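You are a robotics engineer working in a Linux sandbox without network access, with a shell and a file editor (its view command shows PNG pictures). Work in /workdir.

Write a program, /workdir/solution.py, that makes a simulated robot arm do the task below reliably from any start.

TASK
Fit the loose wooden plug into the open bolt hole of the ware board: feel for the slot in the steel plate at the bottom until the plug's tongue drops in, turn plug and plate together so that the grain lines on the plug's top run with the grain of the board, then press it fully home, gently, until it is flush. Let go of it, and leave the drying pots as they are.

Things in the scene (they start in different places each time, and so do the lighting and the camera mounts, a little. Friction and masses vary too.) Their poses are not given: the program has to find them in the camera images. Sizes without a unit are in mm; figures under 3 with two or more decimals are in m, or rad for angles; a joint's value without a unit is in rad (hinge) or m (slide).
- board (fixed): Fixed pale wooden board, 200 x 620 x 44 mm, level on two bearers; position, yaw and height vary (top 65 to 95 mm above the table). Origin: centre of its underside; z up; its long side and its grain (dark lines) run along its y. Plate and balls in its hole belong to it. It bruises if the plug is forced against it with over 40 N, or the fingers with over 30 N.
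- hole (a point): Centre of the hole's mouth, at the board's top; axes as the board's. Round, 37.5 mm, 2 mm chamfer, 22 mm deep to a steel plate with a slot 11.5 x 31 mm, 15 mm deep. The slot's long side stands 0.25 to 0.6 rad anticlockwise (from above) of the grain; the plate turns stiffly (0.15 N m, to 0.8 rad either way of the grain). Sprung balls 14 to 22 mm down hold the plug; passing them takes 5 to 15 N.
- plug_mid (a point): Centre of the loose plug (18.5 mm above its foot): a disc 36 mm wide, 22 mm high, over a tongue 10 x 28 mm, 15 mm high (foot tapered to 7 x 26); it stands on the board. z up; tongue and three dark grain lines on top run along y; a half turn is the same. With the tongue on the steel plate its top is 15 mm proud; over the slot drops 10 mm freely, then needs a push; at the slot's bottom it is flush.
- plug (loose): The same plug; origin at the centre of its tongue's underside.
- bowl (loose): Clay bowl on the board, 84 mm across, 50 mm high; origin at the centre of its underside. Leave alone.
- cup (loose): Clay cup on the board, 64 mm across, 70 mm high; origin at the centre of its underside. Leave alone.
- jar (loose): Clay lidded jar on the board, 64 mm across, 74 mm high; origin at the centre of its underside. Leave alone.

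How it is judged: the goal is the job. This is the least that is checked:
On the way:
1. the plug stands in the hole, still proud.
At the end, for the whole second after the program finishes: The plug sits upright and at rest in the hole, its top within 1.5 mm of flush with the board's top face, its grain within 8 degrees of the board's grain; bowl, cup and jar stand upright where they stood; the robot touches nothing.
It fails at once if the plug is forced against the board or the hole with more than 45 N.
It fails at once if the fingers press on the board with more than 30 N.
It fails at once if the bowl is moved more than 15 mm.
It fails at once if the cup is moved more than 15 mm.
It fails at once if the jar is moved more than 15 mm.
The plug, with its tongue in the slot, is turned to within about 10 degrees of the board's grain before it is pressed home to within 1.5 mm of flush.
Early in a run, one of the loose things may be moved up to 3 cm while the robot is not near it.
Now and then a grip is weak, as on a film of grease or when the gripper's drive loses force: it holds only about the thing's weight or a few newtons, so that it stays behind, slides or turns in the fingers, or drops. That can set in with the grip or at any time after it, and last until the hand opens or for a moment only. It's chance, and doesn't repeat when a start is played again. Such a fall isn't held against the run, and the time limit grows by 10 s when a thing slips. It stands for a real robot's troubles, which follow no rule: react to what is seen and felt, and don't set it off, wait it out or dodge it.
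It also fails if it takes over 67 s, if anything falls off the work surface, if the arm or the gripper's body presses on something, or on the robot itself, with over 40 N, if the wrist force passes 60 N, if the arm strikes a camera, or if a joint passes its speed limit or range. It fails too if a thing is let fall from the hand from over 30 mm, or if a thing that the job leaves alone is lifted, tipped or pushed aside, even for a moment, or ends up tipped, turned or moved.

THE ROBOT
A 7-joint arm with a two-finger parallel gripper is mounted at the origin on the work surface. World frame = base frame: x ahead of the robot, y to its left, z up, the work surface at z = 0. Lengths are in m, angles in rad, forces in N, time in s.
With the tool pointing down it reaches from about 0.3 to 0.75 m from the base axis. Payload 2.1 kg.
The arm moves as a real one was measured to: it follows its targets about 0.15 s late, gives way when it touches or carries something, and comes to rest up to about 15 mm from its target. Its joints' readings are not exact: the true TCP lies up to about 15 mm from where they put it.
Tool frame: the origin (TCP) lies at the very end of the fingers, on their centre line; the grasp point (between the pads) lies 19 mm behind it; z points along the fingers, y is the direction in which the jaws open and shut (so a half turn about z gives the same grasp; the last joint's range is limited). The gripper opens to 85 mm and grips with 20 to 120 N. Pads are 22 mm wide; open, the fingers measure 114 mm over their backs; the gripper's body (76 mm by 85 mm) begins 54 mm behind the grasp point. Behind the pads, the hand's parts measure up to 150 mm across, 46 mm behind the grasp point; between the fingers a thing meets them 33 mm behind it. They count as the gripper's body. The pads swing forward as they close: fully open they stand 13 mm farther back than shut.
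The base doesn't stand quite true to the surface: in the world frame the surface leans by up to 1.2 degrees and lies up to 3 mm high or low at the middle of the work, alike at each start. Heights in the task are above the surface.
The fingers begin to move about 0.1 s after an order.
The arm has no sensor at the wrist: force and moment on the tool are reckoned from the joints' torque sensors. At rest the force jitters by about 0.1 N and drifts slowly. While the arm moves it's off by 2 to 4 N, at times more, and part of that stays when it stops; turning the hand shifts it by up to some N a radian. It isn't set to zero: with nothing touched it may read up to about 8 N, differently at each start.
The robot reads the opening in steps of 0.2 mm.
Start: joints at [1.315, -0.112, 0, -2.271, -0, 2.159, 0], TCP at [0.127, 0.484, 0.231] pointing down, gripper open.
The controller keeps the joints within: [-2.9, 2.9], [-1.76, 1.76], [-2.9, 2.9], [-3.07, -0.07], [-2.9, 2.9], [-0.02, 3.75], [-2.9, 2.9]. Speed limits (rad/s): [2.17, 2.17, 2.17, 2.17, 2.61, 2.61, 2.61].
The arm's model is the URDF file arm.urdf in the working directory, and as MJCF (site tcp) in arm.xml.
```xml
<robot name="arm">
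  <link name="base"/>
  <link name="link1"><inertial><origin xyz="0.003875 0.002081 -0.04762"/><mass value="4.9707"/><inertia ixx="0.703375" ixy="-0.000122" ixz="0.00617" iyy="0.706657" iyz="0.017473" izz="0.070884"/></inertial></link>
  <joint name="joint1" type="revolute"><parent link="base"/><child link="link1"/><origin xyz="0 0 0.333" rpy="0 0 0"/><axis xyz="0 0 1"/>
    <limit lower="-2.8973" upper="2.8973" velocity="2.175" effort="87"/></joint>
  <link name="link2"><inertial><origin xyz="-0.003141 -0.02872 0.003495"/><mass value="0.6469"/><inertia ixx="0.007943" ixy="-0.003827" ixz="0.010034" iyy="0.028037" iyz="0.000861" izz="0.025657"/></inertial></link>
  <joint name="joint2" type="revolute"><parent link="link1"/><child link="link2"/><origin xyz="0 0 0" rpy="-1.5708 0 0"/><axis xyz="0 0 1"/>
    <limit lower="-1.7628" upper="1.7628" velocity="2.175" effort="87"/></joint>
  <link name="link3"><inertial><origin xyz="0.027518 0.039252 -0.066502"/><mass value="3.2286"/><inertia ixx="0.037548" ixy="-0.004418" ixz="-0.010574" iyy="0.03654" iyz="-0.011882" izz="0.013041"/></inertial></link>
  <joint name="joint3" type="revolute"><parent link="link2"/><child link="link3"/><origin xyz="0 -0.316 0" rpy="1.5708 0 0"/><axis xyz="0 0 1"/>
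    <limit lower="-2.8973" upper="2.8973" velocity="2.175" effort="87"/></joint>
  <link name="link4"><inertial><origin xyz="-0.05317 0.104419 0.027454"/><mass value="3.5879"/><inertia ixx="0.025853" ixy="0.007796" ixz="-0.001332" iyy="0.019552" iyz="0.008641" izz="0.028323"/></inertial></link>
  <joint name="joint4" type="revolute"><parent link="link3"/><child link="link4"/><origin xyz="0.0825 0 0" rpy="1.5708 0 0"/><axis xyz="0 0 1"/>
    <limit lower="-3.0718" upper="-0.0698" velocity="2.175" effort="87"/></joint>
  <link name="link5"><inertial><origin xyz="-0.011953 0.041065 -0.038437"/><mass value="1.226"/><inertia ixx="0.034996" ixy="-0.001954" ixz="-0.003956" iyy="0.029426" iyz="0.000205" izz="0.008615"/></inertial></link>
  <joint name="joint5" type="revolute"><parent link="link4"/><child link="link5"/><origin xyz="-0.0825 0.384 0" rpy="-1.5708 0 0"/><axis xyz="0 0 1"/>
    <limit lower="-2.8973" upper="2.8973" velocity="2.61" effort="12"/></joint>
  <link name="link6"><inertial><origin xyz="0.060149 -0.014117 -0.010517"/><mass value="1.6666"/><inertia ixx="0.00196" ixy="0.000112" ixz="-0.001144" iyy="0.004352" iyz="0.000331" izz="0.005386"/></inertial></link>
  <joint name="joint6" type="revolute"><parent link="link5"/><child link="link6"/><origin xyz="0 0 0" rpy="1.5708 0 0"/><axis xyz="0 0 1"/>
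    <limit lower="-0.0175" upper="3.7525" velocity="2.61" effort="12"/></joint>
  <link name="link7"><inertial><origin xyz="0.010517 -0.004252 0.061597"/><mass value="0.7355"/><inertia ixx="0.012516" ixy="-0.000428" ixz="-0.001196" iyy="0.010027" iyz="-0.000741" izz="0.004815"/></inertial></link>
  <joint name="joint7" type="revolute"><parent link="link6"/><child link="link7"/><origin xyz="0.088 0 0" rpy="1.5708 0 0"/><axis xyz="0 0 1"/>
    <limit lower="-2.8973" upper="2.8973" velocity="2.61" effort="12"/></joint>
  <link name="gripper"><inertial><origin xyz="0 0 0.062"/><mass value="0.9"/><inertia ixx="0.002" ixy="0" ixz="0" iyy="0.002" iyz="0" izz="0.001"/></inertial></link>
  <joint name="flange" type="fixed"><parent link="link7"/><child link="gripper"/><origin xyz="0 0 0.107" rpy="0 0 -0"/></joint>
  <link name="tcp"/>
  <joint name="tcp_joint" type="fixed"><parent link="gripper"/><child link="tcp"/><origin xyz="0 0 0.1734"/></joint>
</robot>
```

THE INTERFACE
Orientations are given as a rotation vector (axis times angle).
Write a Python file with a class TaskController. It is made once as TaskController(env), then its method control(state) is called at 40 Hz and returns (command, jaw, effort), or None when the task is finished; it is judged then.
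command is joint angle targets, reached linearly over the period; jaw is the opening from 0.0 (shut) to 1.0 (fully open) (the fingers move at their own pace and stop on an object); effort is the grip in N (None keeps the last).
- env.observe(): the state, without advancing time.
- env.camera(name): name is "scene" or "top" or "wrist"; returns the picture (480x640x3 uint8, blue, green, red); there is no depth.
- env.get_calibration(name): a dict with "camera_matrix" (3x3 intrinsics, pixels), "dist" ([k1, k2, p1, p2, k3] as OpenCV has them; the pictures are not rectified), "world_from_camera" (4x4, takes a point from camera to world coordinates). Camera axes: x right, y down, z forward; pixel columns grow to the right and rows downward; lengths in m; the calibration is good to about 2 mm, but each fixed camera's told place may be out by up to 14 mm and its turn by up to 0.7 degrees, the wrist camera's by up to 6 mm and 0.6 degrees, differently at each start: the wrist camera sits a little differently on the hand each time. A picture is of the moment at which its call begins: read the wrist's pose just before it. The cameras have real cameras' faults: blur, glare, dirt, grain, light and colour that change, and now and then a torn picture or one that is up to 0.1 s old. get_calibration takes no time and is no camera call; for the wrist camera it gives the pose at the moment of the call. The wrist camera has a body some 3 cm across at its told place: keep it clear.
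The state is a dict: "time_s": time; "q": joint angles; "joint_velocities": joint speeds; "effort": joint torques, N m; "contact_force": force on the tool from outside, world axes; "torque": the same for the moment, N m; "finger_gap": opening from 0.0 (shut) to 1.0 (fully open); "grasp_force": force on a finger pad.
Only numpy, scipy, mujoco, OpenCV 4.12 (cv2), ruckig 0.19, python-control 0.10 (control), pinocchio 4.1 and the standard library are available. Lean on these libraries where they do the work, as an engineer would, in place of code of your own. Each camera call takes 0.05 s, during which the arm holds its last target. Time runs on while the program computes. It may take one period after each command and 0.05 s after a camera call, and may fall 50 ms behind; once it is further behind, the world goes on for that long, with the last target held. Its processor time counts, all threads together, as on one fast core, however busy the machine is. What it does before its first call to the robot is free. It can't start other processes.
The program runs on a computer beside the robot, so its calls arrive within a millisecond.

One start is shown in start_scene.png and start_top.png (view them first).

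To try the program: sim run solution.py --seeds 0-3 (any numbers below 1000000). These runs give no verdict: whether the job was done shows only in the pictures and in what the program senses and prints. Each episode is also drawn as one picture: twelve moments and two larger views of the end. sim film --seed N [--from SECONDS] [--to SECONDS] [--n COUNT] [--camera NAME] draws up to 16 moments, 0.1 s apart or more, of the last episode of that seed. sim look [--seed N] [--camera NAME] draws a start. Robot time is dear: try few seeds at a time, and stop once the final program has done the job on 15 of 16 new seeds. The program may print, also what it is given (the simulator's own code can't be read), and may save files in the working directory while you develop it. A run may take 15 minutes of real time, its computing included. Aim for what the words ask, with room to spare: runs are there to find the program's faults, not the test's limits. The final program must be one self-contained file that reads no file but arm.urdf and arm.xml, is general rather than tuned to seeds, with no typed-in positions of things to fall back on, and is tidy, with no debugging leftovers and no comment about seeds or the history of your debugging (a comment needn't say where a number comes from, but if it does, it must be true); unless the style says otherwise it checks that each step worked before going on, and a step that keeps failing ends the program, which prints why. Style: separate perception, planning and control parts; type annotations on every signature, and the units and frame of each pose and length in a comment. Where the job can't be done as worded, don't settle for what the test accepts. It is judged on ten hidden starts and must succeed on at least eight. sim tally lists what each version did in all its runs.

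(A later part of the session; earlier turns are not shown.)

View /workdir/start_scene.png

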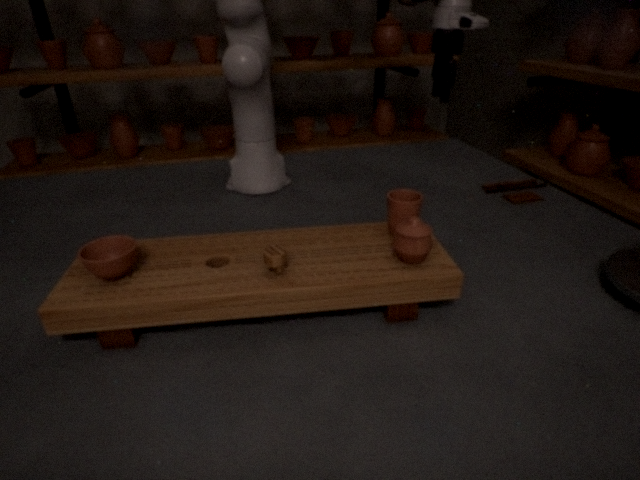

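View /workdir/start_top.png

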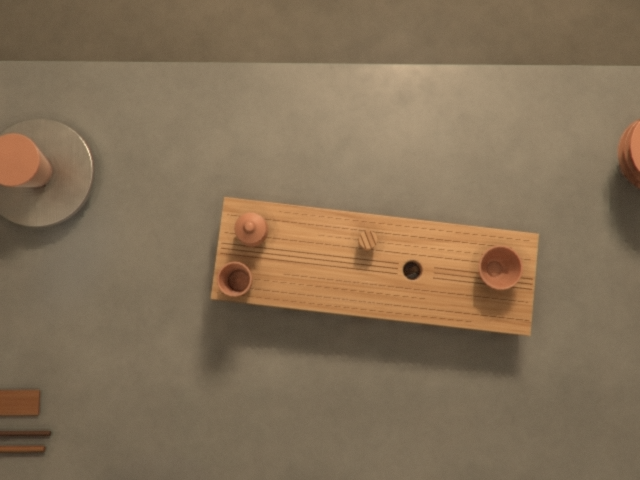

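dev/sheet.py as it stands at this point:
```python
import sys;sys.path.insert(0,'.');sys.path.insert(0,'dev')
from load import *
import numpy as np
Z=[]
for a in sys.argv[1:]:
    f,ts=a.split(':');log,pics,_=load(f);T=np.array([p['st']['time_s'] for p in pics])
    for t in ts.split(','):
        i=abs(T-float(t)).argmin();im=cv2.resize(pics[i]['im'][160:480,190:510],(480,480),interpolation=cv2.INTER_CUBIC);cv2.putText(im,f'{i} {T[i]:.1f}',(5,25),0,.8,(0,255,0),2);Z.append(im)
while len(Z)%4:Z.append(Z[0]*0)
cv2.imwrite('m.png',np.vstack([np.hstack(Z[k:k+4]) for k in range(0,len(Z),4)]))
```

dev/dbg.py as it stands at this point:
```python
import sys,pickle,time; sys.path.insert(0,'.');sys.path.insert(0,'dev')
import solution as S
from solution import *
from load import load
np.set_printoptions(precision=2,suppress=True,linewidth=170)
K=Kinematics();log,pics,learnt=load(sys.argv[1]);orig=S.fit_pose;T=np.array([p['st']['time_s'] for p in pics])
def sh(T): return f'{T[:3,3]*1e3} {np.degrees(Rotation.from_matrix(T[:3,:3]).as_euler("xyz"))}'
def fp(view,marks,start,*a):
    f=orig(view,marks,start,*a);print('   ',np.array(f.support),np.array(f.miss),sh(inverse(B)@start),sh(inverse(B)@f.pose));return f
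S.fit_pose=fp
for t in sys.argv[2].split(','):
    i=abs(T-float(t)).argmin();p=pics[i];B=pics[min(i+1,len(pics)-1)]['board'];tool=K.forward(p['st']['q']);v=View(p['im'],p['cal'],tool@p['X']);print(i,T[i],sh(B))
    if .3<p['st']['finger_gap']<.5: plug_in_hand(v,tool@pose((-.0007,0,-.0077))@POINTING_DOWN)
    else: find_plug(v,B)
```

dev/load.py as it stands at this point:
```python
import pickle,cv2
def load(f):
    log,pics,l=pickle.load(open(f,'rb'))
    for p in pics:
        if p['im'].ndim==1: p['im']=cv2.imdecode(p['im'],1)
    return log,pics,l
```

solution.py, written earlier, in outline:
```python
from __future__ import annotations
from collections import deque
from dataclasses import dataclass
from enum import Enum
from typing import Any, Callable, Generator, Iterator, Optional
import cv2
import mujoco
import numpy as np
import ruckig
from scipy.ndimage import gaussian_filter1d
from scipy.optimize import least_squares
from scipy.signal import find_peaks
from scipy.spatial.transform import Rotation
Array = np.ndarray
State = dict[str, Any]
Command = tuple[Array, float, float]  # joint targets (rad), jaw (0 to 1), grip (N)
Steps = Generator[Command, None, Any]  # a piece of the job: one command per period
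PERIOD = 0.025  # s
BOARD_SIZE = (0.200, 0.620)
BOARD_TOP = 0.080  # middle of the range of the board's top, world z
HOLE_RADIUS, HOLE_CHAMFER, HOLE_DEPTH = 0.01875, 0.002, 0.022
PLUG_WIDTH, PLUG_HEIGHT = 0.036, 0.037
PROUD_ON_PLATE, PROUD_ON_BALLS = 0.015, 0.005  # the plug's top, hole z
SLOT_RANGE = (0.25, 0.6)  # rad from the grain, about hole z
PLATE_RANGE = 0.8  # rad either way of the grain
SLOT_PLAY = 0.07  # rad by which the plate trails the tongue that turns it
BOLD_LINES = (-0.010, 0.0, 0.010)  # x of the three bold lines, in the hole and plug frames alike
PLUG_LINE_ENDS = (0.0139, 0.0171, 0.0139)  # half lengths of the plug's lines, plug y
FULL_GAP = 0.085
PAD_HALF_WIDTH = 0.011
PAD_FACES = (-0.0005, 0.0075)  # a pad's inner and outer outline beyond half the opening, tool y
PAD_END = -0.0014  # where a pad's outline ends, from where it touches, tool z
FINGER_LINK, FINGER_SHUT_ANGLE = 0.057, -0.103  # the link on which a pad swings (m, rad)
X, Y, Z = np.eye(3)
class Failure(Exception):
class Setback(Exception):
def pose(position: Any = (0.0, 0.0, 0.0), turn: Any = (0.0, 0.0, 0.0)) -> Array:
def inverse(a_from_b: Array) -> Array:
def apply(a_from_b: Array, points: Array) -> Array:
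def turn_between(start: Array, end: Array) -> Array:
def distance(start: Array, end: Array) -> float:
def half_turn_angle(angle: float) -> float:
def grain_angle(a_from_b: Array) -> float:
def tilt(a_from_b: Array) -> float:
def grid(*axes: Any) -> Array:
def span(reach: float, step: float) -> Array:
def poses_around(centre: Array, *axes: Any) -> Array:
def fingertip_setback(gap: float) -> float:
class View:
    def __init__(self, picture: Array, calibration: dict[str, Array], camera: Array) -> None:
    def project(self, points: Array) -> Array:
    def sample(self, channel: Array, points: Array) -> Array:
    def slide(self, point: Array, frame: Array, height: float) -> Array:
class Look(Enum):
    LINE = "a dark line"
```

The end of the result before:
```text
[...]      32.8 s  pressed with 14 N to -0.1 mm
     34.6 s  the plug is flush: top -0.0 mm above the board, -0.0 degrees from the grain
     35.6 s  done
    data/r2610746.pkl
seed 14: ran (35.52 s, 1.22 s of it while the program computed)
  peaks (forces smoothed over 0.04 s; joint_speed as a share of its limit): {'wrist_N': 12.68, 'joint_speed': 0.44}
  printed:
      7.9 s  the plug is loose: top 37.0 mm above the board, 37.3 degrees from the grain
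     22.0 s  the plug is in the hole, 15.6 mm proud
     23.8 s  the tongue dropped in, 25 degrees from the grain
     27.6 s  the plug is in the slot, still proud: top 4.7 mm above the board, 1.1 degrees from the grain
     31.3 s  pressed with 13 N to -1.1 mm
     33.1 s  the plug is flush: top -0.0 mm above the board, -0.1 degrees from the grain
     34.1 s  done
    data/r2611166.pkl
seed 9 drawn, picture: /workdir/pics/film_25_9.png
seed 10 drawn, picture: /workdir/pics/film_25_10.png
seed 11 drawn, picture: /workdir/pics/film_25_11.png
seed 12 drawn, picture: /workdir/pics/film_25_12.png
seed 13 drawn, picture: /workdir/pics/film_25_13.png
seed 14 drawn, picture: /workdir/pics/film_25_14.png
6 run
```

```bash
cd /workdir; python dev/sheet.py data/r2607137.pkl:9.5,11.4,15.4,20; python dev/dbg.py data/r2607137.pkl 11.3,11.4,15.4 | grep -v "1.3  1.3  1.3"; cat > dev/marg.py <<'E'
import sys,glob; sys.path.insert(0,'.');sys.path.insert(0,'dev')
import solution as S
from solution import *
from load import load
np.set_printoptions(precision=2,suppress=True,linewidth=200)
K=Kinematics();orig=S.fit_pose;last=[]
def fp(*a): f=orig(*a);last.append(f);return f
S.fit_pose=fp
for f in sys.argv[1:]:
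    log,pics,_=load(f);V=lambda p:View(p['im'],p['cal'],K.forward(p['st']['q'])@p['X'])
    B=BoardTracker(pics[2]['board']);B.acquire(V(pics[2]));a=last[-1].support
    k=next(i for i,p in enumerate(pics) if not np.allclose(p['X'],pics[0]['X']))
    v=V(pics[k-1]);v.camera=pics[0]['X'];v.light=np.max([V(pics[j]).light for j in (4,5,k-1)],0);Xc=measure_mount(v,pics[k-1]['st']['finger_gap']*.085);m=last[-1].support
    B=BoardTracker(pics[k]['board']);B.acquire(V(pics[k]));a2=last[-1].support;B.learn_grain(V(pics[k]));R=[];bs=[]
    for i in range(k+2,len(pics)-1):
        p=pics[i];v=V(p);B.update(v);bs.append(last[-1].support[0])
        if pics[i+1]['st']['time_s']-p['st']['time_s']<.4: continue
        h=pics[i+1]['plug']
        if .3<p['st']['finger_gap']<.5: plug_in_hand(v,B.pose@h)
        elif h[2,3]>.03: plug_near(v,B.pose,h)
        else: plug_in_hole(v,B.pose)
        x=last[-1].miss;R.append([*sorted(x[:3])[1:],sum(x)])
    print(f[5:13],k,'acq',np.array(a),np.array(a2),'mount',round(np.mean(m),2),(Xc-pics[0]['X'])[:3,3]*1e3,'ends',np.array([e.points[0,1]*1e3 for e in B.ends]),'board',round(min(bs),2),'plug',np.max(R,0))
E
OMP_NUM_THREADS=1 python dev/marg.py data/r26*.pkl data/r257*.pkl data/r254*.pkl
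```

View /workdir/m.png

```text
19 11.2833 [538.46  -6.76  76.79] [  0.08  -0.72 -14.31]
    [0. 0. 0. 0. 0. 0.] [1.3 1.3 1.3 1.3 1.3 1.3] [-0.  0.  0.] [  0.     0.   -88.81] [-0.  0.  0.] [  0.     0.   -88.81]
    [1.   1.   1.   0.   0.33 0.1 ] [0.53 0.14 0.22 1.3  1.01 1.24] [-12.4 114.6  37. ] [  0.    0.  -67.5] [-12.62 114.55  36.99] [ -0.     0.02 -66.72]
    [1.   1.   1.   0.67 0.   0.3 ] [0.58 0.14 0.19 0.54 1.3  1.05] [-15.4 113.6  37. ] [  0.     0.   -65.73] [-14.31 113.82  36.99] [ -0.     0.02 -66.52]
    [0.   0.4  0.09 0.   0.33 0.25] [1.3  1.09 1.24 1.3  0.87 1.15] [-40.6  97.   37. ] [ 0.    0.   10.36] [-40.91  96.14  37.  ] [-0.    0.   11.42]
19 11.2833 [538.46  -6.76  76.79] [  0.08  -0.72 -14.31]
    [0. 0. 0. 0. 0. 0.] [1.3 1.3 1.3 1.3 1.3 1.3] [-0.  0.  0.] [  0.     0.   -88.81] [-0.  0.  0.] [  0.     0.   -88.81]
    [1.   1.   1.   0.   0.33 0.1 ] [0.53 0.14 0.22 1.3  1.01 1.24] [-12.4 114.6  37. ] [  0.    0.  -67.5] [-12.62 114.55  36.99] [ -0.     0.02 -66.72]
    [1.   1.   1.   0.67 0.   0.3 ] [0.58 0.14 0.19 0.54 1.3  1.05] [-15.4 113.6  37. ] [  0.     0.   -65.73] [-14.31 113.82  36.99] [ -0.     0.02 -66.52]
    [0.   0.4  0.09 0.   0.33 0.25] [1.3  1.09 1.24 1.3  0.87 1.15] [-40.6  97.   37. ] [ 0.    0.   10.36] [-40.91  96.14  37.  ] [-0.    0.   11.42]
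28 15.3333 [537.23 -11.59  76.74] [  0.1   -0.73 -14.3 ]
    [0. 0. 0. 0. 0. 0.] [1.3 1.3 1.3 1.3 1.3 1.3] [0. 0. 0.] [  0.     0.   -88.81] [0. 0. 0.] [  0.     0.   -88.81]
    [1.   1.   1.   0.   0.67 0.5 ] [0.35 0.11 0.12 1.3  0.56 0.86] [-13.6 119.2  37. ] [  0.    0.  -67.5] [-13.54 119.09  36.99] [  0.     0.02 -66.49]
    [1.   1.   1.   0.67 0.   0.2 ] [0.4  0.09 0.12 0.93 1.3  1.17] [-15.4 118.4  37. ] [  0.     0.   -65.73] [-14.46 118.7   36.99] [  0.     0.02 -66.49]
    [0.91 0.2  0.   0.67 0.   0.05] [0.53 1.2  1.3  0.6  1.3  1.25] [-39.6  98.6  37. ] [ 0.    0.   10.36] [-39.11  98.12  37.  ] [0.   0.   7.88]
r2605421 8 acq [0.87 0.65 0.79 0.7 ] [0.89 0.53 0.62 0.57] mount 0.98 [-3.94 -3.26 -1.86] ends [-41.    28.11] board 0.21 plug [0.13 0.31 2.89]
r2605424 8 acq [0.81 0.79 0.78 0.62] [0.91 0.63 0.65 0.59] mount 0.98 [-4.82  3.22 -0.42] ends [-40.8   28.33] board 0.25 plug [0.18 0.38 3.05]
r2606273 8 acq [0.89 0.77 0.78 0.77] [0.87 0.62 0.61 0.54] mount 0.96 [-0.01  3.48  2.54] ends [-41.07  28.23] board 0.26 plug [0.25 0.27 3.84]
r2607137 8 acq [0.91 0.71 0.81 0.66] [0.85 0.52 0.62 0.49] mount 0.85 [2.   0.73 4.72] ends [-40.36  28.65] board 0.24 plug [0.3  0.54 4.51]
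r2610746 8 acq [0.87 0.79 0.77 0.68] [0.89 0.61 0.61 0.54] mount 1.0 [-0.03  4.27  3.78] ends [-40.99  28.36] board 0.25 plug [0.14 0.25 3.63]
r2611166 8 acq [0.81 0.72 0.78 0.71] [0.75 0.6  0.62 0.59] mount 0.9 [-2.9   2.57  1.89] ends [-40.45  28.52] board 0.26 plug [1.14 1.3  6.21]
r2573210 8 acq [0.87 0.7  0.78 0.7 ] [0.87 0.53 0.61 0.53] mount 1.0 [-0.11 -0.86  2.63] ends [-40.82  28.26] board 0.32 plug [1.3  1.3  6.31]
r2573846 8 acq [0.94 0.76 0.79 0.75] [0.93 0.63 0.62 0.54] mount 0.88 [-1.4  -0.5   2.91] ends [-40.79  28.29] board 0.23 plug [0.13 0.16 3.06]
r2575504 8 acq [0.94 0.79 0.8  0.74] [0.92 0.63 0.61 0.57] mount 0.88 [0.02 2.44 5.73] ends [-40.82  28.17] board 0.24 plug [1.3  1.3  6.59]
r2542631 8 acq [0.89 0.69 0.78 0.74] [0.85 0.56 0.61 0.57] mount 0.98 [-4.74  2.31  0.39] ends [-41.02  28.15] board 0.25 plug [0.16 0.23 2.11]
r2542649 8 acq [0.91 0.74 0.8  0.73] [0.89 0.59 0.61 0.45] mount 0.98 [ 3.95  2.89 -1.85] ends [-40.94  28.27] board 0.18 plug [0.22 0.24 3.96]
r2543493 8 acq [0.89 0.76 0.76 0.65] [0.89 0.6  0.63 0.44] mount 0.87 [ 0.81  0.72 -3.61] ends [-40.77  28.31] board 0.26 plug [0.22 0.35 3.28]
r2546636 8 acq [0.91 0.76 0.77 0.72] [0.87 0.6  0.61 0.52] mount 0.98 [0.32 1.14 3.41] ends [-40.96  28.28] board 0.21 plug [1.23 1.28 6.92]
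```

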